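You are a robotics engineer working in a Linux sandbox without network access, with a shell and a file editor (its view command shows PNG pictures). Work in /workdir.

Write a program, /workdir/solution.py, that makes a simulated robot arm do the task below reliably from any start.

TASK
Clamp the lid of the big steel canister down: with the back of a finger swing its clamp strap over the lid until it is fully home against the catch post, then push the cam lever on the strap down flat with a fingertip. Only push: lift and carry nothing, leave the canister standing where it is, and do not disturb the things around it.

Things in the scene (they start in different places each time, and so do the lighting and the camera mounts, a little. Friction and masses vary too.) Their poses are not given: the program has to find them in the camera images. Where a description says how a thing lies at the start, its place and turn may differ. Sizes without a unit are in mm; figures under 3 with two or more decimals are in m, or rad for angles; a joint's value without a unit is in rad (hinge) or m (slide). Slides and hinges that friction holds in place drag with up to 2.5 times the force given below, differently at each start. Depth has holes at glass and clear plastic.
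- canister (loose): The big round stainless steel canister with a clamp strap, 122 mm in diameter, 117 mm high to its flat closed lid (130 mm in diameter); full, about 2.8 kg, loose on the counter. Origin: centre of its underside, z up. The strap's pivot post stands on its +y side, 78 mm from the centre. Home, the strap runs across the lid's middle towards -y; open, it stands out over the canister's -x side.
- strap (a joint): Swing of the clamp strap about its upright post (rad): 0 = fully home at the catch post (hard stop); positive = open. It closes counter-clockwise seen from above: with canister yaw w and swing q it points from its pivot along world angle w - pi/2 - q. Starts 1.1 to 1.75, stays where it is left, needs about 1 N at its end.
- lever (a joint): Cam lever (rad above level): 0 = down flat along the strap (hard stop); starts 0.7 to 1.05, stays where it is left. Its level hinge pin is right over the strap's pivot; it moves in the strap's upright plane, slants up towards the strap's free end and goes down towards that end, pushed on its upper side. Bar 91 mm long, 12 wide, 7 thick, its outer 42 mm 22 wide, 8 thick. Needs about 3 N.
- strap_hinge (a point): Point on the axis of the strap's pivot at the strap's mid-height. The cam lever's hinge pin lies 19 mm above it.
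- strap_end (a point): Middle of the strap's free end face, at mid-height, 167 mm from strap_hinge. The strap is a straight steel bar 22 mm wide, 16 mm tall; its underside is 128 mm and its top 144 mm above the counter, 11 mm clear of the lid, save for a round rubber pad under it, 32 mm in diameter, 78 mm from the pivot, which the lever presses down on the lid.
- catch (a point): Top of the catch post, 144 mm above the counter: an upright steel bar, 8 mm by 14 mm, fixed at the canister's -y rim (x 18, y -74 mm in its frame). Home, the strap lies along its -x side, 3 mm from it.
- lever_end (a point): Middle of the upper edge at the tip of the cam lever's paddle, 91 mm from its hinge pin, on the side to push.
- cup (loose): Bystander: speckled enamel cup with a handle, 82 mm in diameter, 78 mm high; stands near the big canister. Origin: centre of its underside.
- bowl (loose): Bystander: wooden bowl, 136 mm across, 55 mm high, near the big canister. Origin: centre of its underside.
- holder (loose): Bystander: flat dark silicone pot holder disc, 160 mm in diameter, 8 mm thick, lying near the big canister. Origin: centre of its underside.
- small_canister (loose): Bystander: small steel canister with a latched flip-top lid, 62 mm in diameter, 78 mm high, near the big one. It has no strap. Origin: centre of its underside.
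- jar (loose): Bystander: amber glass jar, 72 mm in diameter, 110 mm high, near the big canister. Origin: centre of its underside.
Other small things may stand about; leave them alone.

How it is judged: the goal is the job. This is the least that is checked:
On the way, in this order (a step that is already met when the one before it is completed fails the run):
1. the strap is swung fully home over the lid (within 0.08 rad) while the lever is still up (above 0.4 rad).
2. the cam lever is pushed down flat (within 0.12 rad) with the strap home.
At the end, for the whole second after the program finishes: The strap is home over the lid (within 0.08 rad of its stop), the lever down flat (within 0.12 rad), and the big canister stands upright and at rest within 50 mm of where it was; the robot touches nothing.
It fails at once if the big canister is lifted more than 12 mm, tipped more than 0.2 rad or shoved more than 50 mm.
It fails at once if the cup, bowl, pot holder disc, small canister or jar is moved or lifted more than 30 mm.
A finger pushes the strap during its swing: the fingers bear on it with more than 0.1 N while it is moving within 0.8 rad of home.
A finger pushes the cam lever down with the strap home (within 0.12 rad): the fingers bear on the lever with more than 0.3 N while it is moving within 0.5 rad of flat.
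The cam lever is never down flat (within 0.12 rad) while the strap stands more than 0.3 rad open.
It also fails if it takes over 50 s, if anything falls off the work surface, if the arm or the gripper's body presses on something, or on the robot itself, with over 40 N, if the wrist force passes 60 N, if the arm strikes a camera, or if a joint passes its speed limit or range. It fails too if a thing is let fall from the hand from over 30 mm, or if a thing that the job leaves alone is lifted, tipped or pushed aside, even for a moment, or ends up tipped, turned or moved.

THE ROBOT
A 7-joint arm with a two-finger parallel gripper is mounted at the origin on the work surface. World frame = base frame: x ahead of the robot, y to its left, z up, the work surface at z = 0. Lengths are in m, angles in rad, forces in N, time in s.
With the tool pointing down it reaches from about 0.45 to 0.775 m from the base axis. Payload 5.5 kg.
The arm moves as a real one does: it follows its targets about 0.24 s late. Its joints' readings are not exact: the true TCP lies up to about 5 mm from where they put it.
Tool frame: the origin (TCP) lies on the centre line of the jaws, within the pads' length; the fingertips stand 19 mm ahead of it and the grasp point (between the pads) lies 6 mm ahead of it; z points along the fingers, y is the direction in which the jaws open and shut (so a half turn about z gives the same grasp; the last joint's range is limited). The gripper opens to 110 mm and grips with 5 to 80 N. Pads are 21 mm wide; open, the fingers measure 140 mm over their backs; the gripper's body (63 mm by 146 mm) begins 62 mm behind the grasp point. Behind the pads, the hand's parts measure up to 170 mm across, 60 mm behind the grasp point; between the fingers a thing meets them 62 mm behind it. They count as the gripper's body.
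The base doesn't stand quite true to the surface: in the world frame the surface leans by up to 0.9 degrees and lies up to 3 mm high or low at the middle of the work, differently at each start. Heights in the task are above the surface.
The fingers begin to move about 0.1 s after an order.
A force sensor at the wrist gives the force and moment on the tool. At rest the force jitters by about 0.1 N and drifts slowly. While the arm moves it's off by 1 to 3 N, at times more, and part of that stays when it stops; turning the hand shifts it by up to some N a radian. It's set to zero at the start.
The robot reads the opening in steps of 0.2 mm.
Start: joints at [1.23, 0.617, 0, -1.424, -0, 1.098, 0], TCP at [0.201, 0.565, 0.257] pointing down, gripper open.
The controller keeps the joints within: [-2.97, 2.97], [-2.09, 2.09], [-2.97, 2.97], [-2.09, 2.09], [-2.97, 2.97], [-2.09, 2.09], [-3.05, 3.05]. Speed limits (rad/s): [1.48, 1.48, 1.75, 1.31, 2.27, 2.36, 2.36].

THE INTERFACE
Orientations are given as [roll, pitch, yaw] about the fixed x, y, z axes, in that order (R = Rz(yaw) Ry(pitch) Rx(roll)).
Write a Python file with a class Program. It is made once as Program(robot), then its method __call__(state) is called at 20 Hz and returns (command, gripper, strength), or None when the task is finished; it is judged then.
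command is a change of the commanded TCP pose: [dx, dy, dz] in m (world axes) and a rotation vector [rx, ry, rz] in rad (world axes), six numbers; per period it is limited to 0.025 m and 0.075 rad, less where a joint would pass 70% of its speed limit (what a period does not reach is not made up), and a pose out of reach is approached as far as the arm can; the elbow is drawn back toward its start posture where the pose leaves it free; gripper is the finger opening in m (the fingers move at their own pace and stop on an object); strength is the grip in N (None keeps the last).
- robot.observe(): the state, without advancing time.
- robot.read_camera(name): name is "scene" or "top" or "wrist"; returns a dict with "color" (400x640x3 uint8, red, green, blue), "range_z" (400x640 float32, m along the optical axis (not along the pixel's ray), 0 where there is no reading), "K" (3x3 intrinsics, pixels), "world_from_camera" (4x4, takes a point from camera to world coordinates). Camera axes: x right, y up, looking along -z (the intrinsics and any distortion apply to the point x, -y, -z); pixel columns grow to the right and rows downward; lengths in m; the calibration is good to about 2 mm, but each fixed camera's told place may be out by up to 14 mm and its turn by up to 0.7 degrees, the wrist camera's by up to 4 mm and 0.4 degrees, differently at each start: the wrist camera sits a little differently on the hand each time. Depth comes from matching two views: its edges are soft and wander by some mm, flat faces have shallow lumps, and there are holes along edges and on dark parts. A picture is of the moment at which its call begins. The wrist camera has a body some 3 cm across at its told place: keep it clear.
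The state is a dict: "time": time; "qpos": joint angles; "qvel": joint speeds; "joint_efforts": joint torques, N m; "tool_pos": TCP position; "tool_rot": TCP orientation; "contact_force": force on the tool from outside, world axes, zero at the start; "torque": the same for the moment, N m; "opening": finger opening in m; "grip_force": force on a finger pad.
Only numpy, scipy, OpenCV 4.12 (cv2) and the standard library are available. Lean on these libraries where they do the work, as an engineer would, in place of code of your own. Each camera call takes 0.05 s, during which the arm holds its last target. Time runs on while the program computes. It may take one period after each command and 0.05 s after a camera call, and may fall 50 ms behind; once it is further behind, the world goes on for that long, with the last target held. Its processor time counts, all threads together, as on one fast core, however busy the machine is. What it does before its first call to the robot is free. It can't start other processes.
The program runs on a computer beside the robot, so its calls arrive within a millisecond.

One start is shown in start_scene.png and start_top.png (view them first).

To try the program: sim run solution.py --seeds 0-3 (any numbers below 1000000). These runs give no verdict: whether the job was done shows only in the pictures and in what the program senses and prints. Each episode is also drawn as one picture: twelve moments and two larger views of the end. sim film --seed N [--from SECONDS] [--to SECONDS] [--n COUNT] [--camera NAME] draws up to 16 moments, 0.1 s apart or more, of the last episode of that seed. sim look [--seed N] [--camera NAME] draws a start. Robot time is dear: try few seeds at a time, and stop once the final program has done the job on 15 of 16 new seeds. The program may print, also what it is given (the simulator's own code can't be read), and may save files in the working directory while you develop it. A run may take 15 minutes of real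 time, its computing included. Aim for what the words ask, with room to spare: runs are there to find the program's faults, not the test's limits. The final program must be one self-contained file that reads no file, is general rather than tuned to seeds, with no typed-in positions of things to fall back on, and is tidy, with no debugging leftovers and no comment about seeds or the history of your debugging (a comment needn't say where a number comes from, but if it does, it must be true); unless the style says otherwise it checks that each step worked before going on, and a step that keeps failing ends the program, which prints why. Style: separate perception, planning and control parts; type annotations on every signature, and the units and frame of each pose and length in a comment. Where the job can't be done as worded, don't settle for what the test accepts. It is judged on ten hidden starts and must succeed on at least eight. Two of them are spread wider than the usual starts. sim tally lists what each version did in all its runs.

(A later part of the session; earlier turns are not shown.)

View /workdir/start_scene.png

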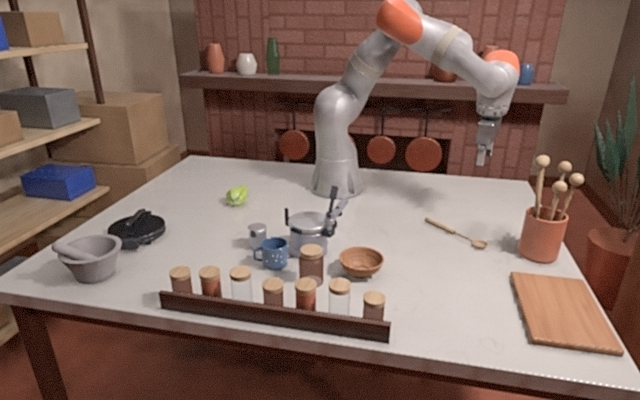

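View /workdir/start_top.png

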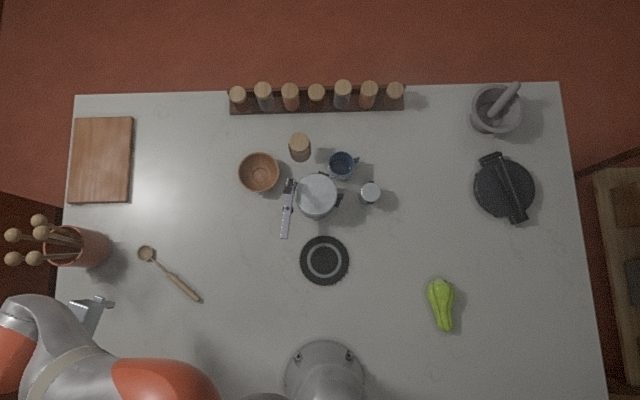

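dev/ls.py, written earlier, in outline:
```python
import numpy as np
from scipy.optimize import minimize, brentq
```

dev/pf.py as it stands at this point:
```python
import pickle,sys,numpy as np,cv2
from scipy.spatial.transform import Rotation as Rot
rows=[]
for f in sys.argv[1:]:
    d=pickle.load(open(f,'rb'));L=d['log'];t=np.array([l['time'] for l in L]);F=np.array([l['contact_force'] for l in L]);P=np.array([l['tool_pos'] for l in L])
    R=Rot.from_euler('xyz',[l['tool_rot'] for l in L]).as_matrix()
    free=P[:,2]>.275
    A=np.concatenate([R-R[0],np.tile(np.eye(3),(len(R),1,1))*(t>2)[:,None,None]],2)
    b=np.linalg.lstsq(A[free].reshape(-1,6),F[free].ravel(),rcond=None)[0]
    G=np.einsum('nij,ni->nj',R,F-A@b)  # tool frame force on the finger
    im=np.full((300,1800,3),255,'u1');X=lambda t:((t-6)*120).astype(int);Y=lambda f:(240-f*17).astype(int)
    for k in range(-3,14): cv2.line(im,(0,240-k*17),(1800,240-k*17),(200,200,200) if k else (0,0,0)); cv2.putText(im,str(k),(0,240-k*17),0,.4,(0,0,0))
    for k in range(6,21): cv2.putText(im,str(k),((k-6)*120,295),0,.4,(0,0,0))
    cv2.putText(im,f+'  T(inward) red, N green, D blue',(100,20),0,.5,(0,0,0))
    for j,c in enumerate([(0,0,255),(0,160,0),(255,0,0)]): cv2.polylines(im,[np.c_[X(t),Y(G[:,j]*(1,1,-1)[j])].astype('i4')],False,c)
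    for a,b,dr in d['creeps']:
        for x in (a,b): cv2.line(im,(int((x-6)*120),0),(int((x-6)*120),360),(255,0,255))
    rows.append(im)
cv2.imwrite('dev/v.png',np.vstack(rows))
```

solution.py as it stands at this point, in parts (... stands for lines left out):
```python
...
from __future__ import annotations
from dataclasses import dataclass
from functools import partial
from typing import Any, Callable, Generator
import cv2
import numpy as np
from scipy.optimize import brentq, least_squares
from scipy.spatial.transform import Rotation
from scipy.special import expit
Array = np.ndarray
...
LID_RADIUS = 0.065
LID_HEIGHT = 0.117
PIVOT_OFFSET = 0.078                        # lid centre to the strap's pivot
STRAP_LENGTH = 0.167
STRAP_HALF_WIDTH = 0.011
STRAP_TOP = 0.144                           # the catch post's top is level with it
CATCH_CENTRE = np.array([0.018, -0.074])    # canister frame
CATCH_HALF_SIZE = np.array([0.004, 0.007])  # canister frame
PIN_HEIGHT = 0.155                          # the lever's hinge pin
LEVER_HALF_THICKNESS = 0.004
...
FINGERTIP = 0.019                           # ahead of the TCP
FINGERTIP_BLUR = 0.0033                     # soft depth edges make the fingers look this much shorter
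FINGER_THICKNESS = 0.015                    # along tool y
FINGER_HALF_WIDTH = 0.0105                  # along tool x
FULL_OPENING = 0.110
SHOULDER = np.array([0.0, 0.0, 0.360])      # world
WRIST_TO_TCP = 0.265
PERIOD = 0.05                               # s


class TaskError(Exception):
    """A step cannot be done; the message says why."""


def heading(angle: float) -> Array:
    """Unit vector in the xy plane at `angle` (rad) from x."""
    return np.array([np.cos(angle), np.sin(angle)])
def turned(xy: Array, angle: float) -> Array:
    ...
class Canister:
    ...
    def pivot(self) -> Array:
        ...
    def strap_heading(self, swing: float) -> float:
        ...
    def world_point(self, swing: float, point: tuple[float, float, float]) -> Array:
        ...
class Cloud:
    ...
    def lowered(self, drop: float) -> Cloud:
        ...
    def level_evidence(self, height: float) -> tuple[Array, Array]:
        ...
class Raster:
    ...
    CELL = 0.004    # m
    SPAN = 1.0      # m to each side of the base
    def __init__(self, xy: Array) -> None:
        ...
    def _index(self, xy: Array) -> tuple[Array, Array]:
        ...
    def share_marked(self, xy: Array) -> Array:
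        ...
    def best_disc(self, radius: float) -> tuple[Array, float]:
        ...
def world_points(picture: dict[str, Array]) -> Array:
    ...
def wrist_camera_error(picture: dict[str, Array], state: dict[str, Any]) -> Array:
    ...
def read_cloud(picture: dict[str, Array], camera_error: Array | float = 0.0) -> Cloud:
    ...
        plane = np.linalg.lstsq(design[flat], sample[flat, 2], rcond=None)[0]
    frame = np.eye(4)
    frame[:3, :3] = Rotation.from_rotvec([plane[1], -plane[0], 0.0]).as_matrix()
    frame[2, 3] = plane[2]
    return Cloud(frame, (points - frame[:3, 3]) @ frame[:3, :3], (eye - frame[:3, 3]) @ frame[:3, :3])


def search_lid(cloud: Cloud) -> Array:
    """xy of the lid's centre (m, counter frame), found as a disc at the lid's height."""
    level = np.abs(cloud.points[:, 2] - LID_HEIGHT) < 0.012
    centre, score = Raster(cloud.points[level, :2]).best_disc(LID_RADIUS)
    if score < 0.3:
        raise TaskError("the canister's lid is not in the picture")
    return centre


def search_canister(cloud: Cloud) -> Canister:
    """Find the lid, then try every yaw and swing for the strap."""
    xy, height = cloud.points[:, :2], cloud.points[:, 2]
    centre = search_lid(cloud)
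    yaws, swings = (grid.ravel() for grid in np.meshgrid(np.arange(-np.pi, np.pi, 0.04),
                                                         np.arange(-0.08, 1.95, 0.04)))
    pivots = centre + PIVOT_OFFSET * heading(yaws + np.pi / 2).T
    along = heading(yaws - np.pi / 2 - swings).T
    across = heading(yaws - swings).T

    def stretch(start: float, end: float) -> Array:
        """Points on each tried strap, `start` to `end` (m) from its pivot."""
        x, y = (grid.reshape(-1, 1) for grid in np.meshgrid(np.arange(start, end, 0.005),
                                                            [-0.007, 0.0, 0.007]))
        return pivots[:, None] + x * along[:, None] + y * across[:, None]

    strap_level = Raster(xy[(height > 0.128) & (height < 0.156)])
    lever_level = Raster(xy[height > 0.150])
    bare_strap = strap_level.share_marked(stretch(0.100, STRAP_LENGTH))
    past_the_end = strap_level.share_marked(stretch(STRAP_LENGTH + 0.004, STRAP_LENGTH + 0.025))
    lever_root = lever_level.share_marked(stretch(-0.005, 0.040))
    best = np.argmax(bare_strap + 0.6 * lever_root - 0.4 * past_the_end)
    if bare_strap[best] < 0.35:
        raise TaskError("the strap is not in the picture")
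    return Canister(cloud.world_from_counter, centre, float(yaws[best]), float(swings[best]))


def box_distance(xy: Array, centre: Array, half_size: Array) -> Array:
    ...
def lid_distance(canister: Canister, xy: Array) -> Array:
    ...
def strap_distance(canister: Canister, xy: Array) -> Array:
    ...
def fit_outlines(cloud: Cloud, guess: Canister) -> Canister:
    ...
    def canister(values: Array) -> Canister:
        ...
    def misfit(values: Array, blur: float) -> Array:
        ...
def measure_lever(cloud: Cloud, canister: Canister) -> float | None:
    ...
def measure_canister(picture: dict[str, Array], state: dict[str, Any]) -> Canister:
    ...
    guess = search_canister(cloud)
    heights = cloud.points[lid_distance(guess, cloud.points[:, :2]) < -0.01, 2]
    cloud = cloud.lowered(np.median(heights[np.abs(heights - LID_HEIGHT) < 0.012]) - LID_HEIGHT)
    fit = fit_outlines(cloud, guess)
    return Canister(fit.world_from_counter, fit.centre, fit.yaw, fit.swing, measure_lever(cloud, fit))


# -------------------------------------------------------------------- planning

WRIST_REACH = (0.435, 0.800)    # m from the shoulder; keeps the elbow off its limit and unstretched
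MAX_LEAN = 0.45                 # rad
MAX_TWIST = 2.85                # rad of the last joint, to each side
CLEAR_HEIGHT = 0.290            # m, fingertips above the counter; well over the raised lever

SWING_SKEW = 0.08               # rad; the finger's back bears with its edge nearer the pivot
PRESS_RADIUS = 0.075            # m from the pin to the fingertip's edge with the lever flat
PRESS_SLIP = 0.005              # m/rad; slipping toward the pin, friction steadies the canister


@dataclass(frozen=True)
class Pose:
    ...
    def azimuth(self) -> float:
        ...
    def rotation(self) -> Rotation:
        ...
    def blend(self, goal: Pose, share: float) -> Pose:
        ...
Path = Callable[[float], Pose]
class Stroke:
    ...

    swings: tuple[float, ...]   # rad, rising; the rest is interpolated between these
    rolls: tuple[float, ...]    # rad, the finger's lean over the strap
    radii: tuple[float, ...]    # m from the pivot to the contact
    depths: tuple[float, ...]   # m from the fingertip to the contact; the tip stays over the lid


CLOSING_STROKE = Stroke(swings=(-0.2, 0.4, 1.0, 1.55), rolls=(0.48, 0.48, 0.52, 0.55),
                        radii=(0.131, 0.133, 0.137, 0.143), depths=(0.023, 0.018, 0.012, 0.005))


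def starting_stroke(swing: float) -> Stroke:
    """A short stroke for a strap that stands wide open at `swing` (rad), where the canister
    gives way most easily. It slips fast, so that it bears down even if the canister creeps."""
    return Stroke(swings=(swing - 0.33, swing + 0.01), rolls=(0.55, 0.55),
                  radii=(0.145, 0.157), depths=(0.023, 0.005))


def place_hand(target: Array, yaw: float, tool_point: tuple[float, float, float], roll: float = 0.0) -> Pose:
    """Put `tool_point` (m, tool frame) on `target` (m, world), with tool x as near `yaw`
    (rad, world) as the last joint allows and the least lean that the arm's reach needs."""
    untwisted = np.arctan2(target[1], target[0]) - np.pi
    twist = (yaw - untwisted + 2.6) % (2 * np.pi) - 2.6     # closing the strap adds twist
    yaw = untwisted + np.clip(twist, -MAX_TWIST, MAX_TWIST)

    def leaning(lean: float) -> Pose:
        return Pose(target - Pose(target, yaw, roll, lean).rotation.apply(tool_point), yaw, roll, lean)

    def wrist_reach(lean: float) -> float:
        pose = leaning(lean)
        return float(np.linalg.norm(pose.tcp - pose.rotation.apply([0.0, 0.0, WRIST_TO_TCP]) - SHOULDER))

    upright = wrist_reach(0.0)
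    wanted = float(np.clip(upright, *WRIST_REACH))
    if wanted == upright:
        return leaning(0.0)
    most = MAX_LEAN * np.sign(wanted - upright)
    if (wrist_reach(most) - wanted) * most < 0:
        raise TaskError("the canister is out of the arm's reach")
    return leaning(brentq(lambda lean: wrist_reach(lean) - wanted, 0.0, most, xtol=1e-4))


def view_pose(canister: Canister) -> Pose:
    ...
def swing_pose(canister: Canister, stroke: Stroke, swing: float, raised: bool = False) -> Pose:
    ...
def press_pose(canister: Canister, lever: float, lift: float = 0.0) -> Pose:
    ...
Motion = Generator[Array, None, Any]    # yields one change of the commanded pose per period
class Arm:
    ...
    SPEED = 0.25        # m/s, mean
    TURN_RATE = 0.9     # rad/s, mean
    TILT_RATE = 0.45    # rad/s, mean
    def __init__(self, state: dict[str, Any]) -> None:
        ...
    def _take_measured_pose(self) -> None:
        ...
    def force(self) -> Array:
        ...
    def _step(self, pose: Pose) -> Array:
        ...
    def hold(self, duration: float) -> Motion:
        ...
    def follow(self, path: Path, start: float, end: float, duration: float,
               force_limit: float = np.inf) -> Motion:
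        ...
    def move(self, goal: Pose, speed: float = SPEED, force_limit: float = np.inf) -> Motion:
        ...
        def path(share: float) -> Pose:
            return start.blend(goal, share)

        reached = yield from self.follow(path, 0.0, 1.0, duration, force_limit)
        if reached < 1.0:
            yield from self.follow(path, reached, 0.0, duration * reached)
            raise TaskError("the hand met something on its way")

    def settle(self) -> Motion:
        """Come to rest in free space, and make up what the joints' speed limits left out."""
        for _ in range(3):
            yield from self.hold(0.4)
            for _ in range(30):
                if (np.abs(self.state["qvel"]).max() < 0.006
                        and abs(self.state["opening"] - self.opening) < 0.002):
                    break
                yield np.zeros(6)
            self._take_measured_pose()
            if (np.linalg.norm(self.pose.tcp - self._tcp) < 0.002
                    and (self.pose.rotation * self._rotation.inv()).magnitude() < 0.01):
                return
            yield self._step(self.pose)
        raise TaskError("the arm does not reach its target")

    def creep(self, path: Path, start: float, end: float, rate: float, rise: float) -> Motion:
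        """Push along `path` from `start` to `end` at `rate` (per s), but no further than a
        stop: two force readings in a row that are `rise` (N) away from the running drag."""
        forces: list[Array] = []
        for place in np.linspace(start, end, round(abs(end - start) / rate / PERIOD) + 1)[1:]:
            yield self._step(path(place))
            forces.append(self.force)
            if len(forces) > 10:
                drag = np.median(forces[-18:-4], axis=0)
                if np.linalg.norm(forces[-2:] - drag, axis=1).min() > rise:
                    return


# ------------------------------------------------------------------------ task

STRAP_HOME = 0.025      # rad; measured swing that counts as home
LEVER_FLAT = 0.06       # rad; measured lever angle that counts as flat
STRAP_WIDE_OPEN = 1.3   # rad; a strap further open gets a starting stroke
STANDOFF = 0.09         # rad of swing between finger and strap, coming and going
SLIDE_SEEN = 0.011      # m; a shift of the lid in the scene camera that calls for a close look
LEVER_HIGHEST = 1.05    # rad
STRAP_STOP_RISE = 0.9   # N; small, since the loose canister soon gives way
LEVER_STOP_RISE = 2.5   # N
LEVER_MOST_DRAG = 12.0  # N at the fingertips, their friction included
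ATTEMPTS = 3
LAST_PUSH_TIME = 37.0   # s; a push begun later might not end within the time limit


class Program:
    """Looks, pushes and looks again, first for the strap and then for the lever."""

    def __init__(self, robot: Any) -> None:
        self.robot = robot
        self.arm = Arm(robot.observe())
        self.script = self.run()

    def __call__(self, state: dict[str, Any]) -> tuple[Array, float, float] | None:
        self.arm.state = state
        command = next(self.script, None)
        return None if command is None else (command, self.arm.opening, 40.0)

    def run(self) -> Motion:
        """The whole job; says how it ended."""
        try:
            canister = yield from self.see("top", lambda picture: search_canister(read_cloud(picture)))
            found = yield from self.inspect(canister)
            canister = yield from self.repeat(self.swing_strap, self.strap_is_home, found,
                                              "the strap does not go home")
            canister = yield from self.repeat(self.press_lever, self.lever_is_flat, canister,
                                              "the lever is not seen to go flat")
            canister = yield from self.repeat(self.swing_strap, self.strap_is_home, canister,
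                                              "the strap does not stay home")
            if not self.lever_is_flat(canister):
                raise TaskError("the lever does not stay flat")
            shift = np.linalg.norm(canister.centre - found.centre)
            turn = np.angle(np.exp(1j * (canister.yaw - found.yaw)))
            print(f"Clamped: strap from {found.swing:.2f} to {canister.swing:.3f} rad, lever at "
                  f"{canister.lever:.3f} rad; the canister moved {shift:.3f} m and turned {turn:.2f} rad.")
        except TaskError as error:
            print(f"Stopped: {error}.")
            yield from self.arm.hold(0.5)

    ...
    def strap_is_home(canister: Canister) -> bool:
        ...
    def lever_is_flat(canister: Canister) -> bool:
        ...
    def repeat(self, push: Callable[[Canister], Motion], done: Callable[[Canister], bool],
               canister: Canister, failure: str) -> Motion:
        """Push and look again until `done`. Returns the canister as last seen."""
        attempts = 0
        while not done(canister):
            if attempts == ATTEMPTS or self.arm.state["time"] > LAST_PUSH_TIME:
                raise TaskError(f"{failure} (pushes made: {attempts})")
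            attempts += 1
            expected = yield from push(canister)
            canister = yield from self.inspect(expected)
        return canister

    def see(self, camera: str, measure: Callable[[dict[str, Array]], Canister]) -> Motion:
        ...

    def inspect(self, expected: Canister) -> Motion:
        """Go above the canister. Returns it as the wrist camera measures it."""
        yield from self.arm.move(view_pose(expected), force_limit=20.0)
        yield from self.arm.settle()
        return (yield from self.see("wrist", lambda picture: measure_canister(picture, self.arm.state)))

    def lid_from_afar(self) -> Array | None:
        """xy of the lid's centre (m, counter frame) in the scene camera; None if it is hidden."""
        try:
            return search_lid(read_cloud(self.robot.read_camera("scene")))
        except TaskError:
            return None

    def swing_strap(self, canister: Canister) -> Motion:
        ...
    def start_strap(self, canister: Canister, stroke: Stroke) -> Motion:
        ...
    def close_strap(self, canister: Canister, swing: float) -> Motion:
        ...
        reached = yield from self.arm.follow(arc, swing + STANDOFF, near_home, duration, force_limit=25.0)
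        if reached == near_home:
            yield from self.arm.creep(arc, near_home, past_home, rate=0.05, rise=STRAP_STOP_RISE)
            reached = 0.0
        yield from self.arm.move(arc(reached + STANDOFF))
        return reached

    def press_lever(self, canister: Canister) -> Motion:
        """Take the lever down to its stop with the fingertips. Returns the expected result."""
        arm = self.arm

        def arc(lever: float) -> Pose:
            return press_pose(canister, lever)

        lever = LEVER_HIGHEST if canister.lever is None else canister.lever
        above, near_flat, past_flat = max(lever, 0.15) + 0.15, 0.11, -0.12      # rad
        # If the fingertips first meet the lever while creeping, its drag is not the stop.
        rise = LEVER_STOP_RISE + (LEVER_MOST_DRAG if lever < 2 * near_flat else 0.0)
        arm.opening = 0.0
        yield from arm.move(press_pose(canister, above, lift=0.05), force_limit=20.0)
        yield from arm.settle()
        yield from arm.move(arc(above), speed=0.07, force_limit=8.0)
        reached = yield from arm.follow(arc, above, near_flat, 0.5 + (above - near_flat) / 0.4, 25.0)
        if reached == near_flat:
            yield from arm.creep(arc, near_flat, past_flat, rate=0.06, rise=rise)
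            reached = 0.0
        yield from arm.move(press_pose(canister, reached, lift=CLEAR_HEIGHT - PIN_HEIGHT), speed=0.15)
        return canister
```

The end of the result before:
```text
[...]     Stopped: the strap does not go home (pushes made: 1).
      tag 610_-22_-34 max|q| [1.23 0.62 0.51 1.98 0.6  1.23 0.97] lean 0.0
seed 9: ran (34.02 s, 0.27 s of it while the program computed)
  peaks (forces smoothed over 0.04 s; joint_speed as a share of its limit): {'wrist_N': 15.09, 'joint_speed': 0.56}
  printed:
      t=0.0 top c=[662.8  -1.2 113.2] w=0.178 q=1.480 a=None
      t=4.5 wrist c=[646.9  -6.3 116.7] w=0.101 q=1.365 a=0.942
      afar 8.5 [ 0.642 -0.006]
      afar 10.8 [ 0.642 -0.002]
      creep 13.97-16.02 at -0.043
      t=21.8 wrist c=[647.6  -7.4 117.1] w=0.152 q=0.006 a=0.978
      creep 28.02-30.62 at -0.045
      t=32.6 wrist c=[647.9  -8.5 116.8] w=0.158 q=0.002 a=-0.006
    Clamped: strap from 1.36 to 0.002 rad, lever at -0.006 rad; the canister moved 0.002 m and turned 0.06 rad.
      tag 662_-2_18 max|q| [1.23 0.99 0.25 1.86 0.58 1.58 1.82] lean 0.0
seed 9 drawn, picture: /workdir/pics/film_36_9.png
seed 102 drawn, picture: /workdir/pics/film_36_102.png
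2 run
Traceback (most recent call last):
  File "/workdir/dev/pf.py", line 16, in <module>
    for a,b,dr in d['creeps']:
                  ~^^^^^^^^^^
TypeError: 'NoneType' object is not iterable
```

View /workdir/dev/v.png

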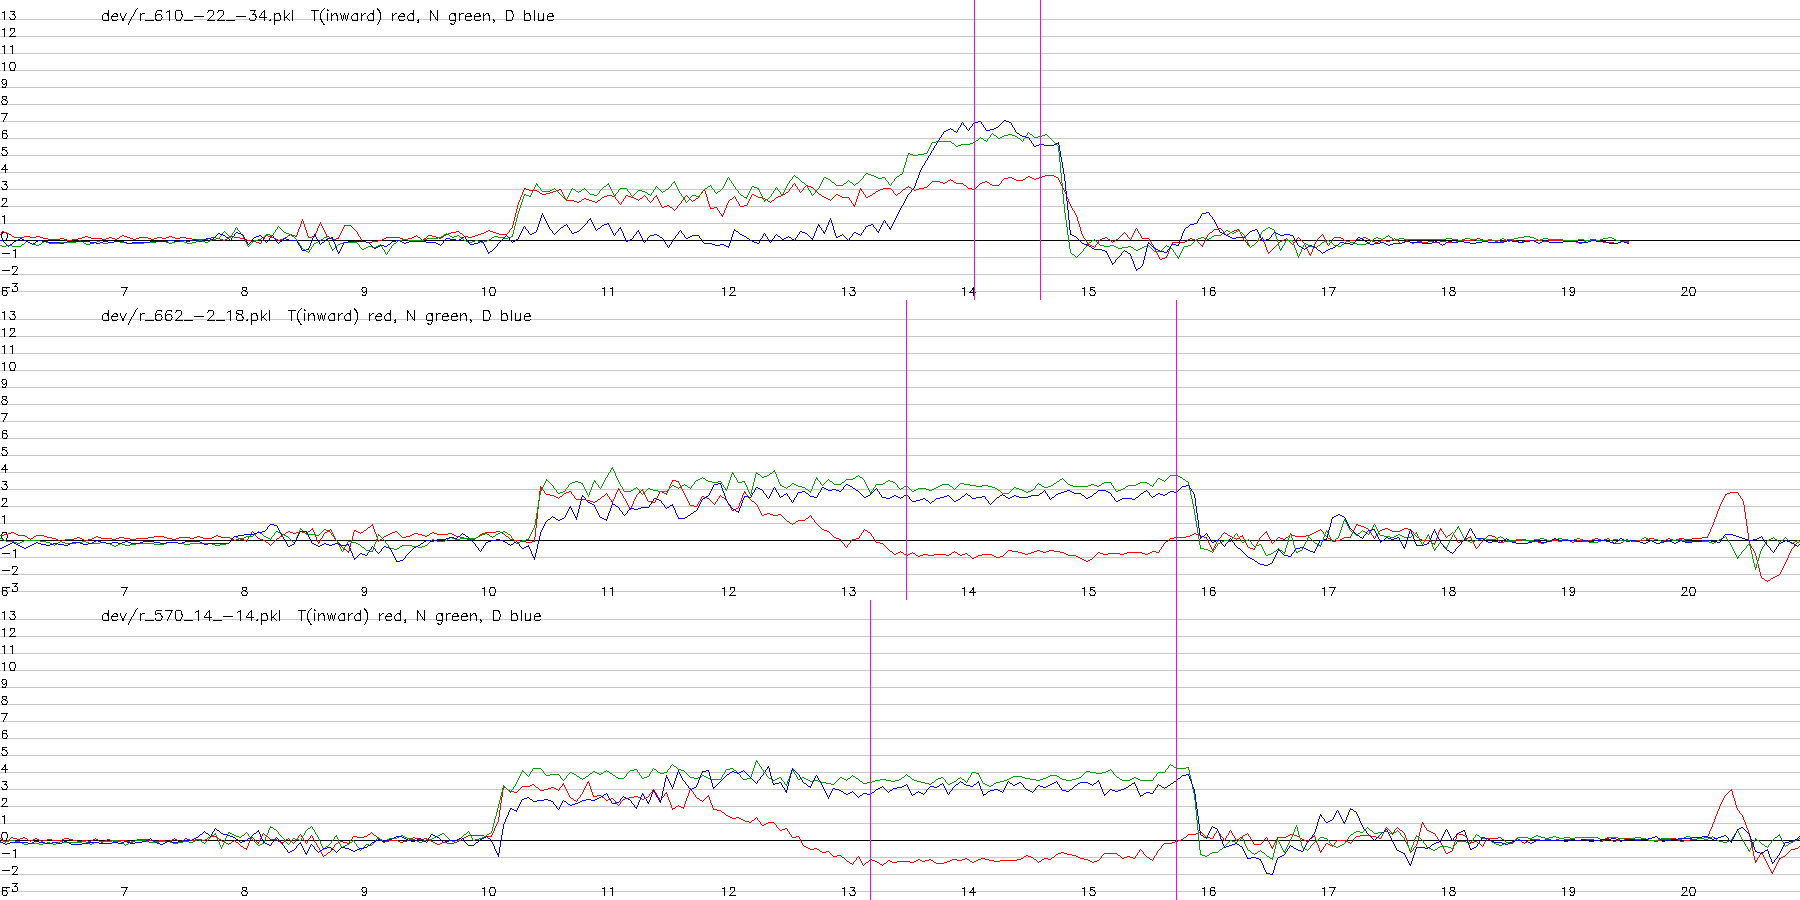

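```bash
cd /workdir; sed -i "s/in d\['creeps'\]/in d['creeps'] or []/" dev/pf.py; python3 dev/pf.py $(ls -tr dev/r_*.pkl); python3 - <<'E'
import pickle,numpy as np
from scipy.spatial.transform import Rotation as Rot
np.set_printoptions(precision=2,suppress=True,linewidth=200)
d=pickle.load(open('dev/r_610_-22_-34.pkl','rb'))
L=[l for l in d['log'] if 8.2<l['time']<10.6]; F0=np.mean([l['contact_force'] for l in L[:4]],0)
for l in L[::2]:
    R=Rot.from_euler('xyz',l['tool_rot']).as_matrix(); x=Rot.from_rotvec([0,0,.08]).apply(R[:,0]); y=np.cross([0,0,1],x); f=-(l['contact_force']-F0)
    print(round(l['time'],2),'T N D',np.array([-f@x,f@y,-f[2]]))
E
```

View /workdir/dev/v.png

```text
8.25 T N D [ 0.1  -0.25 -0.64]
8.4 T N D [-0.28  0.2   0.34]
8.5 T N D [-0.    0.03  0.28]
8.6 T N D [0.13 0.11 0.28]
8.7 T N D [0.16 0.36 0.46]
8.8 T N D [-0.22  0.18  0.33]
8.9 T N D [0.68 0.43 0.46]
9.0 T N D [-0.19  0.14  0.64]
9.1 T N D [1.85 1.95 2.13]
9.2 T N D [3.18 1.34 4.53]
9.3 T N D [3.21 2.38 5.09]
9.4 T N D [2.89 2.53 4.24]
9.5 T N D [2.44 1.89 4.57]
9.6 T N D [2.72 2.27 4.07]
9.7 T N D [2.46 2.46 4.51]
9.8 T N D [2.76 2.86 4.02]
9.9 T N D [2.64 1.89 3.96]
10.0 T N D [2.55 2.23 3.91]
10.1 T N D [2.51 2.63 3.69]
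10.2 T N D [2.62 2.44 3.84]
10.3 T N D [2.17 2.15 0.86]
10.4 T N D [-0.02  0.11 -0.63]
10.5 T N D [-0.17 -0.02  0.61]
```

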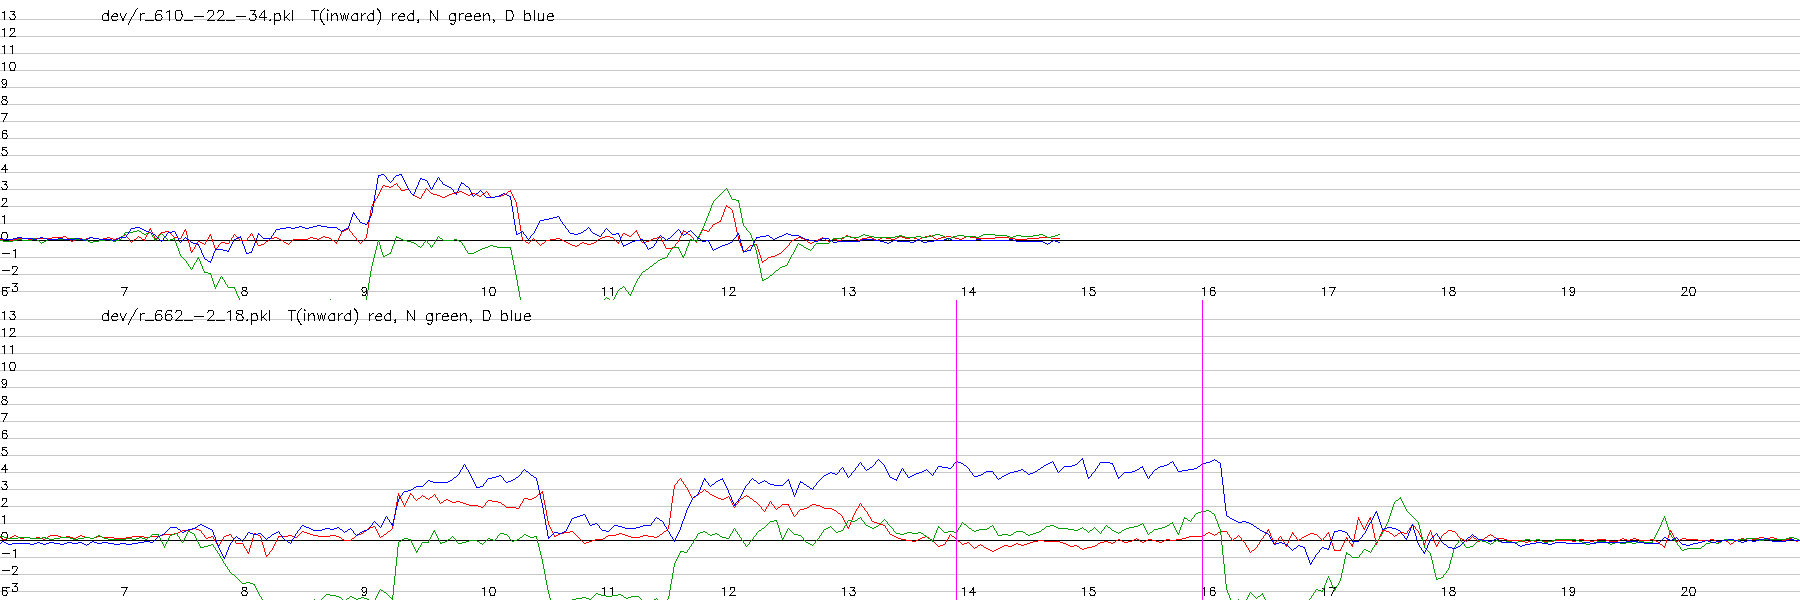

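```bash
cd /workdir/dev; cat > ls3.py <<'E'
from ls import *
print('mu102',mu_needed(2.2*.14-.011*2.6,1.69,.14,1.2,1.75,.045), mu_needed(2.2*.118-.011*2.3,1.69,.118,1.05,0,.045))
for r in (.107,.125,.145,.16,.167):
    for dn in (2,3,4,5,6,8):
        print(r,dn,*['%.3f(%2.0f)'%(lambda a:(a[0],np.linalg.norm(a[1])*1e3))(mu_needed(.35,1.69,r,k,dn,.045)) for k in (.8,1.1,1.4,1.7,2.0,2.4)])
E
python3 ls3.py
```

```text
mu102 (np.float64(0.13574445521343023), array([ 0.0065517 , -0.00103872])) (np.float64(0.14412512285464604), array([-0.01176552,  0.01120526]))
0.107 2 0.174(13) 0.166( 9) 0.188( 6) 0.241( 4) 0.307( 7) 0.411(13)
0.107 3 0.160(25) 0.151(22) 0.170(19) 0.216(17) 0.273(15) 0.354(14)
0.107 4 0.153(35) 0.140(33) 0.155(31) 0.200(29) 0.252(26) 0.325(24)
0.107 5 0.150(44) 0.133(42) 0.143(40) 0.189(38) 0.240(37) 0.308(34)
0.107 6 0.154(51) 0.129(50) 0.134(48) 0.183(47) 0.234(45) 0.300(43)
0.107 8 inf(63) inf(62) inf(61) inf(60) inf(59) inf(57)
0.125 2 0.176(14) 0.163(11) 0.164( 8) 0.195( 5) 0.246( 4) 0.330( 8)
0.125 3 0.165(26) 0.151(23) 0.150(21) 0.178(18) 0.224(16) 0.295(13)
0.125 4 0.161(36) 0.145(34) 0.139(32) 0.165(30) 0.209(28) 0.275(25)
0.125 5 0.163(45) 0.142(43) 0.131(41) 0.155(40) 0.201(38) 0.265(35)
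0.125 6 0.181(53) 0.144(51) 0.125(50) 0.148(48) 0.197(46) 0.261(44)
0.125 8 inf(65) inf(64) inf(63) inf(62) inf(61) inf(59)
0.145 2 0.180(16) 0.165(13) 0.156(10) 0.166( 7) 0.199( 4) 0.265( 4)
0.145 3 0.172(27) 0.157(25) 0.146(22) 0.153(20) 0.183(18) 0.243(14)
0.145 4 0.173(37) 0.153(35) 0.140(33) 0.142(31) 0.172(29) 0.229(27)
0.145 5 0.182(46) 0.155(45) 0.137(43) 0.133(41) 0.164(39) 0.222(37)
0.145 6 0.222(54) 0.169(53) 0.139(51) 0.125(50) 0.159(48) 0.221(46)
0.145 8 inf(67) inf(66) inf(65) inf(64) inf(63) inf(61)
0.16 2 0.184(17) 0.168(14) 0.157(11) 0.156( 8) 0.175( 5) 0.227( 3)
0.16 3 0.178(28) 0.161(26) 0.149(23) 0.145(21) 0.162(19) 0.211(16)
0.16 4 0.182(38) 0.160(36) 0.145(34) 0.138(32) 0.152(30) 0.200(28)
0.16 5 0.199(47) 0.167(45) 0.146(44) 0.133(42) 0.143(41) 0.194(38)
0.16 6 inf(55) 0.196(54) 0.154(52) 0.131(51) 0.136(49) 0.193(48)
0.16 8 inf(69) inf(68) inf(67) inf(66) inf(64) inf(63)
0.167 2 0.185(17) 0.170(14) 0.158(12) 0.154( 9) 0.167( 6) 0.213( 3)
0.167 3 0.181(28) 0.164(26) 0.150(24) 0.144(22) 0.155(19) 0.198(16)
0.167 4 0.187(38) 0.164(37) 0.148(35) 0.138(33) 0.145(31) 0.188(28)
0.167 5 0.207(47) 0.173(46) 0.150(44) 0.135(43) 0.136(41) 0.183(39)
0.167 6 inf(56) 0.209(54) 0.162(53) 0.136(51) 0.129(50) 0.181(48)
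0.167 8 inf(69) inf(68) inf(67) inf(66) inf(65) inf(64)
```

```bash
cd /workdir; mv dev/r_* dev/old; (cat solution.py dev/tail.py; cat <<'E'
ATTEMPTS=1
STEP=.13
def starting_stroke(swing):
    return Stroke(swings=(swing - STEP, swing + 0.005), rolls=(0.63, 0.63), radii=(0.145, 0.152), depths=(0.025, 0.004))
def start_strap(self, canister, stroke):
    q=canister.swing; self.lid_from_afar()
    for k in range(3):
        stroke=starting_stroke(q); arc=partial(swing_pose, canister, stroke)
        yield from self.arm.move(arc(q+.04)); yield from self.arm.hold(0.2)
        yield from self.arm.follow(arc,q+.04,q-STEP,1.3,30.); yield from self.arm.hold(0.2)
        q-=STEP
    yield from self.arm.move(swing_pose(canister, CLOSING_STROKE, q + STANDOFF)); self.lid_from_afar()
    return q,False
_Base.start_strap=start_strap
E
) > dev/var3.py; sim run dev/var3.py --seeds 102; cat > dev/tnd.py <<'E'
import pickle,numpy as np,sys
from scipy.spatial.transform import Rotation as Rot
np.set_printoptions(precision=1,suppress=True,linewidth=200)
d=pickle.load(open(sys.argv[1],'rb'))
L=[l for l in d['log'] if float(sys.argv[2])<l['time']<float(sys.argv[3])]; F0=np.mean([l['contact_force'] for l in L[:8]],0)
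o=[]
for i in range(0,len(L)-3,3):
    l=L[i+1];R=Rot.from_euler('xyz',l['tool_rot']).as_matrix(); x=Rot.from_rotvec([0,0,.08]).apply(R[:,0]); y=np.cross([0,0,1],x); f=-(np.mean([m['contact_force'] for m in L[i:i+3]],0)-F0)
    o.append([l['time'],-f@x,f@y,-f[2]])
for r in o: print(np.array(r))
E
python3 dev/tnd.py dev/r_610*.pkl 8.6 15.5
```

```text
seed 102: ran (20.9 s, 0.25 s of it while the program computed)
  peaks (forces smoothed over 0.04 s; joint_speed as a share of its limit): {'wrist_N': 12.37, 'joint_speed': 0.6}
  printed:
      t=0.0 top c=[609.3 -23.7 130.4] w=-0.342 q=1.760 a=None
      t=4.3 wrist c=[601.5 -29.3 116.2] w=-0.359 q=1.684 a=0.761
      afar 8.5 [ 0.598 -0.022]
      afar 15.3 [ 0.602 -0.038]
      t=18.9 wrist c=[604.1 -32.4 116.4] w=-0.235 q=1.462 a=0.787
    Stopped: the strap does not go home (pushes made: 1).
      tag 610_-22_-34 max|q| [1.23 0.63 0.59 2.02 0.74 1.23 0.96] lean 0.0
seed 102 drawn, picture: /workdir/pics/film_37_102.png
1 run
[ 8.7 -0.1 -0.1 -0.1]
[ 8.8 -0.   0.1 -0. ]
[ 9.   0.  -0.2  0.2]
[ 9.1 -0.5 -0.2 -0.1]
[ 9.3 -0.3 -0.2 -0.2]
[ 9.4 -0.3  0.2 -0.2]
[ 9.6 -0.3  0.1 -0.1]
[ 9.7 -0.1  0.1  0.2]
[9.9 0.8 0.4 1.8]
[10.   2.7  2.3  7.7]
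[10.2  2.7  2.2  7.8]
[10.3  2.7  2.1  7.9]
[10.5  2.5  2.3  8.1]
[10.6  2.5  2.3  8.4]
[10.8  2.4  2.3  8.5]
[10.9 -0.5  0.5 -0.5]
[11.1 -0.1  0.   0.2]
[11.2 -0.1  0.   0.3]
[11.4 -0.1 -0.1  0. ]
[11.5 -0.2  0.2 -0.3]
[11.7 -0.2  0.2 -0.1]
[11.8  0.8  0.5  1.3]
[12.   2.2  2.6  8.1]
[12.1  2.4  2.3  8.3]
[12.3  2.3  2.2  8.3]
[12.4  2.1  2.   8.5]
[12.6  2.4  2.1  8.6]
[12.7  2.2  2.1  8.9]
[12.9  1.9  2.1  8.4]
[13.  -0.3  0.5 -0.8]
[13.2 -0.1 -0.1  0.1]
[13.3  0.1 -0.4  0.5]
[13.5 -0.2 -0.1 -0.2]
[13.6  0.1  0.1 -0.1]
[13.8  0.1 -0.   0. ]
[13.9  0.7  0.4  1.4]
[14.1  1.9  2.3  8.5]
[14.2  2.2  2.2  8.6]
[14.4  1.9  2.1  8.4]
[14.5  1.8  2.4  8.6]
[14.7  2.1  2.3  8.3]
[14.8  2.   2.   8.7]
[15.   3.4  1.9  9.7]
[15.1  0.7  0.2 -0.7]
[15.3  0.1 -0.2 -0. ]
```

```bash
cd /workdir; python3 - <<'E'
import sys,pickle,glob; sys.path.insert(0,'/workdir')
from solution import *
np.set_printoptions(precision=1,suppress=True)
def cen(p,c,lo,R):
    P=read_cloud(p).points; P=P[(P[:,2]>lo)&(P[:,2]<.128),:2]
    for _ in range(6): m=np.linalg.norm(P-c,axis=1)<R; c=P[m].mean(0)
    return c*1000,int(m.sum())
for f in glob.glob('dev/r_*.pkl')+glob.glob('dev/old/r_*.pkl'):
    d=pickle.load(open(f,'rb')); S=[p for n,p in d['pics'] if n=='scene']
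    if not S: continue
    print(f,'wrist',(d['seen'][2]['centre']-d['seen'][1]['centre'])*1000)
    for lo,R in ((.1,.085),(.09,.09),(.08,.085),(.105,.095)):
        r=[cen(p,d['seen'][1]['centre'],lo,R) for p in S]; print('  ',lo,R,r,r[1][0]-r[0][0])
E
```

```text
dev/r_610_-22_-34.pkl wrist [ 2.6 -3.2]
   0.1 0.085 [(array([610.4, -22. ]), 662), (array([612.3, -21.7]), 669)] [1.9 0.3]
   0.09 0.09 [(array([613.1, -20.7]), 770), (array([615.9, -20.9]), 795)] [ 2.8 -0.2]
   0.08 0.085 [(array([616.1, -19.8]), 857), (array([619.7, -19.3]), 888)] [3.6 0.5]
   0.105 0.095 [(array([607.6, -23.2]), 614), (array([610.1, -22.1]), 601)] [2.4 1.1]
dev/old/r_610_-22_-34.pkl wrist [  6.8 -11.1]
   0.1 0.085 [(array([607.6, -22.7]), 731), (array([615.4, -30.6]), 710)] [ 7.9 -7.9]
   0.09 0.09 [(array([610.4, -20.9]), 837), (array([618.5, -29.5]), 823)] [ 8.  -8.6]
   0.08 0.085 [(array([615.1, -19.1]), 917), (array([622.2, -28.8]), 917)] [ 7.1 -9.7]
   0.105 0.095 [(array([604.4, -23.8]), 671), (array([613.2, -32.4]), 649)] [ 8.8 -8.6]
dev/old/r_662_-2_18.pkl wrist [ 0.3 -0.7]
   0.1 0.085 [(array([657.1,  -0.1]), 688), (array([653.8,   4.3]), 784)] [-3.3  4.4]
   0.09 0.09 [(array([659.3,   1.9]), 821), (array([655.1,   7.1]), 941)] [-4.2  5.2]
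   0.08 0.085 [(array([663.1,   2.7]), 919), (array([660.9,   6.7]), 1029)] [-2.1  4. ]
   0.105 0.095 [(array([656. ,  -2.8]), 602), (array([650.8,   2.4]), 682)] [-5.2  5.2]
```

```bash
cd /workdir; python3 - <<'E'
s=open('solution.py').read()
def rep(a,b):
    global s
    assert s.count(a)==1,a
    s=s.replace(a,b)
def between(a,b,new):
    global s
    i=s.index(a); j=s.index(b,i); s=s[:i]+new+s[j:]
between("def search_lid(","    yaws, swings = ",'''def search_canister(cloud: Cloud) -> Canister:
    """Find the lid as a disc at its height, then try every yaw and swing for the strap."""
    xy, height = cloud.points[:, :2], cloud.points[:, 2]
    centre, score = Raster(xy[np.abs(height - LID_HEIGHT) < 0.012]).best_disc(LID_RADIUS)
    if score < 0.4:
        raise TaskError("the canister's lid is not in the picture")

''')
rep('''

# -------------------------------------------------------------------- planning
''','''

def track_canister(picture: dict[str, Array], near: Array) -> Array | None:
    """Centroid (xy, m, counter frame) of the canister's upper part around `near`, for telling
    from a distant camera whether it moves; None if it is hidden."""
    points = read_cloud(picture).points
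    upper = points[(points[:, 2] > LID_HEIGHT - 0.037) & (points[:, 2] < LID_HEIGHT + 0.011), :2]
    for _ in range(6):
        close = np.linalg.norm(upper - near, axis=1) < LID_RADIUS + 0.02
        if close.sum() < 200:
            return None
        near = upper[close].mean(axis=0)
    return near


# -------------------------------------------------------------------- planning
''')
between("CLOSING_STROKE = ","def place_hand(",'''CLOSING_STROKE = Stroke(swings=(-0.2, 0.4, 1.25), rolls=(0.48, 0.48, 0.50),
                        radii=(0.130, 0.132, 0.139), depths=(0.023, 0.017, 0.005))


def short_strokes(swing: float) -> list[Stroke]:
    """Strokes that bring a strap from `swing` (rad) to where the closing stroke takes over.

    The wider open the strap, the more easily the canister gives way. Short strokes let the
    finger slip fast enough to keep bearing down even if the canister creeps.
    """
    strokes = []
    while swing > WIDE_OPEN[0]:
        length = float(np.interp(swing, WIDE_OPEN, (0.32, 0.17)))       # rad
        roll = float(np.interp(swing, WIDE_OPEN, (0.54, 0.61)))         # rad
        inward = float(np.interp(swing, WIDE_OPEN, (0.008, 0.011)))     # m
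        strokes.append(Stroke(swings=(swing - length, swing + 0.015), rolls=(roll, roll),
                              radii=(0.143, 0.143 + inward), depths=(0.025, 0.005)))
        swing -= length
    return strokes


''')
rep("SWING_SKEW = 0.08 ","WIDE_OPEN = (1.2, 1.75)         # rad; the swings that call for short strokes\nSWING_SKEW = 0.08 ")
between("    def settle(","    def creep(",'''    def has_arrived(self) -> bool:
        """Whether the hand and the fingers are at their targets."""
        turn = self.pose.rotation * Rotation.from_euler("xyz", self.state["tool_rot"]).inv()
        return bool(np.linalg.norm(self.pose.tcp - self.state["tool_pos"]) < 0.0008
                    and turn.magnitude() < 0.004 and abs(self.state["opening"] - self.opening) < 0.003)

    def settle(self) -> Motion:
        """Wait, in free space, until the arm arrives; make up what its speed limits left out."""
        for _ in range(ATTEMPTS):
            for _ in range(round(1.2 / PERIOD)):
                if self.has_arrived():
                    return
                yield np.zeros(6)
            self._take_measured_pose()
            yield self._step(self.pose)
        raise TaskError("the arm does not reach its target")

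''')
rep("ATTEMPTS = 3\n","")
rep("PERIOD = 0.05                               # s\n","PERIOD = 0.05                               # s\n\nATTEMPTS = 3                                # of any step, before giving up\n")
between("STRAP_WIDE_OPEN = ","LEVER_HIGHEST","""STANDOFF = 0.09         # rad of swing between finger and strap, coming down and going up
RUN_UP = 0.055          # rad of swing between finger and strap before a further stroke
SLIDE_SEEN = 0.015      # m; a shift of the canister in the scene camera that calls for a close look
MOST_SHIFT = 0.020      # m; with the canister moved this far, the strap is not pushed again
""")
between("LAST_PUSH_TIME = ","\n\nclass Program","""LAST_SWING_TIME = 28.0  # s; a swing begun later leaves no time for the lever
LAST_PUSH_TIME = 38.0   # s; any push begun later might not end within the time limit
""")
between("    def __init__(self, robot","    def __call__",'''    def __init__(self, robot: Any) -> None:
        self.robot = robot
        self.arm = Arm(robot.observe())
        self.script = self.run()

''')
between("            canister = yield from self.repeat(self.swing_strap, self.strap_is_home, found,","            if not self.lever_is_flat",'''            swing_strap = partial(self.swing_strap, found)
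            canister = yield from self.repeat(swing_strap, self.strap_is_home, found,
                                              LAST_SWING_TIME, "the strap does not go home")
            canister = yield from self.repeat(self.press_lever, self.lever_is_flat, canister,
                                              LAST_PUSH_TIME, "the lever is not seen to go flat")
            canister = yield from self.repeat(swing_strap, self.strap_is_home, canister,
                                              LAST_PUSH_TIME, "the strap does not stay home")
''')
rep('''               canister: Canister, failure: str) -> Motion:
        """Push and look again until `done`. Returns the canister as last seen."""''','''               canister: Canister, latest: float, failure: str) -> Motion:
        """Push and look again until `done`, but begin no push after the time `latest` (s).
        Returns the canister as last seen."""''')
rep('self.arm.state["time"] > LAST_PUSH_TIME','self.arm.state["time"] > latest')
between("    def lid_from_afar(","    def press_lever(",'''    def swing_strap(self, found: Canister, canister: Canister) -> Motion:
        """Push the strap to its stop with the back of a finger, unless the canister has left
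        the place where it was `found`. Returns the expected result."""
        if np.linalg.norm(canister.centre - found.centre) > MOST_SHIFT:
            raise TaskError("the canister slides when its strap is pushed")
        arm = self.arm
        strokes = [*short_strokes(canister.swing), CLOSING_STROKE]
        behind = partial(swing_pose, canister, strokes[0], canister.swing + STANDOFF)
        arm.opening = FULL_OPENING
        yield from arm.move(behind(raised=True), force_limit=20.0)
        yield from arm.settle()
        yield from arm.move(behind(), speed=0.11, force_limit=14.0)

        swing, start = canister.swing, canister.swing + STANDOFF
        before = track_canister(self.robot.read_camera("scene"), canister.centre)
        for stroke, following in zip(strokes, strokes[1:]):
            swing = yield from arm.follow(partial(swing_pose, canister, stroke), start, stroke.swings[0],
                                          1.2, force_limit=25.0)
            start = swing + RUN_UP
            yield from arm.hold(0.1)
            yield from arm.move(swing_pose(canister, following, start))
            now = track_canister(self.robot.read_camera("scene"), canister.centre)
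            slid = before is not None and now is not None and np.linalg.norm(now - before) > SLIDE_SEEN
            if slid or swing != stroke.swings[0]:
                break
        else:
            swing = yield from self.close_strap(canister, swing, start)

        yield from arm.move(swing_pose(canister, CLOSING_STROKE, swing + STANDOFF))
        yield from arm.move(swing_pose(canister, CLOSING_STROKE, swing + STANDOFF, raised=True), speed=0.15)
        arm.opening = 0.0
        return Canister(canister.world_from_counter, canister.centre, canister.yaw, swing)

    def close_strap(self, canister: Canister, swing: float, start: float) -> Motion:
        """With the finger at `start` and the strap at `swing` (rad), make the closing stroke
        and creep to the stop. Returns the swing reached (rad)."""
        arc = partial(swing_pose, canister, CLOSING_STROKE)
        # Swings (rad). The finger is on the strap before it creeps, and after a long sweep
        # it may creep further, since the canister may have given way a little.
        near_home = min(0.06, swing - 0.03)
        past_home = -0.10 if swing > 0.3 else -0.05
        duration = 0.5 + (start - near_home) / 0.45
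        reached = yield from self.arm.follow(arc, start, near_home, duration, force_limit=25.0)
        if reached != near_home:
            return reached
        yield from self.arm.creep(arc, near_home, past_home, rate=0.05, rise=STRAP_STOP_RISE)
        return 0.0

''')
rep("+ 0.15, 0.11, -0.12 ","+ 0.15, 0.09, -0.12 ")
rep("(above - near_flat) / 0.4,","(above - near_flat) / 0.5,")
open('solution.py','w').write(s)
t=open('dev/tail.py').read(); t=t[:t.index('_lfa=')]+'''_tc=track_canister
def track_canister(p,n):
    r=_tc(p,n); print('  afar',None if r is None else np.round(r*1000)); return r
'''
open('dev/tail.py','w').write(t)
E
mv dev/r_* dev/old; cat solution.py dev/tail.py > dev/logged.py; sim run dev/logged.py --seeds 102,7,1
```

```text
seed 102: ran (29.17 s, 0.22 s of it while the program computed)
  peaks (forces smoothed over 0.04 s; joint_speed as a share of its limit): {'wrist_N': 17.16, 'joint_speed': 0.56}
  printed:
      t=0.0 top c=[609.3 -23.7 130.4] w=-0.342 q=1.760 a=None
      t=2.9 wrist c=[601.8 -28.8 116.7] w=-0.357 q=1.679 a=0.763
      afar [617. -17.]
      afar [619. -20.]
      afar [618. -19.]
      afar [618. -20.]
      creep 13.37-16.07 at -0.075
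      t=19.5 wrist c=[602.9 -33.9 117. ] w=-0.266 q=0.005 a=0.812
      creep 23.57-25.88 at -0.048
      t=27.7 wrist c=[602.9 -33.2 116.7] w=-0.267 q=-0.003 a=-0.007
    Clamped: strap from 1.68 to -0.003 rad, lever at -0.007 rad; the canister moved 0.005 m and turned 0.09 rad.
      tag 610_-22_-34 max|q| [1.23 0.85 0.44 2.   0.8  1.43 1.46] lean 0.0
seed 7: ran (21.52 s, 0.28 s of it while the program computed)
  peaks (forces smoothed over 0.04 s; joint_speed as a share of its limit): {'wrist_N': 16.79, 'joint_speed': 0.45}
  printed:
      t=0.0 top c=[480.  200.5 115.6] w=-0.342 q=1.200 a=None
      t=2.0 wrist c=[478.6 203.5 120.4] w=-0.466 q=1.062 a=0.731
      afar [501. 225.]
      creep 7.35-9.80 at -0.062
      t=12.2 wrist c=[479.3 199.9 121.2] w=-0.413 q=-0.002 a=0.762
      creep 16.22-18.22 at -0.030
      t=20.1 wrist c=[480.1 199.5 121.1] w=-0.404 q=0.006 a=-0.007
    Clamped: strap from 1.06 to 0.006 rad, lever at -0.007 rad; the canister moved 0.005 m and turned 0.06 rad.
      tag 482_202_-34 max|q| [1.23 0.62 0.29 2.02 0.67 1.13 0.95] lean 0.04
seed 1: ran (29.33 s, 0.28 s of it while the program computed)
  peaks (forces smoothed over 0.04 s; joint_speed as a share of its limit): {'wrist_N': 13.36, 'joint_speed': 0.57}
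  printed:
      t=0.0 top c=[643.9  77.1  96.3] w=0.498 q=1.360 a=None
      t=3.0 wrist c=[650.9  60.  116. ] w=0.645 q=1.454 a=0.928
      afar [690.  60.]
      afar [692.  60.]
      afar [691.  62.]
      creep 12.35-14.30 at -0.038
      t=18.9 wrist c=[652.7  58.5 115.6] w=0.688 q=0.010 a=0.971
      creep 24.18-26.02 at -0.021
      t=27.9 wrist c=[653.   57.5 115.5] w=0.700 q=0.003 a=-0.004
    Clamped: strap from 1.45 to 0.003 rad, lever at -0.004 rad; the canister moved 0.004 m and turned 0.05 rad.
      tag 642_78_50 max|q| [1.23 1.06 0.19 1.86 0.44 1.58 2.24] lean 0.0
seed 1 drawn, picture: /workdir/pics/film_40_1.png
seed 7 drawn, picture: /workdir/pics/film_40_7.png
seed 102 drawn, picture: /workdir/pics/film_40_102.png
3 run
```

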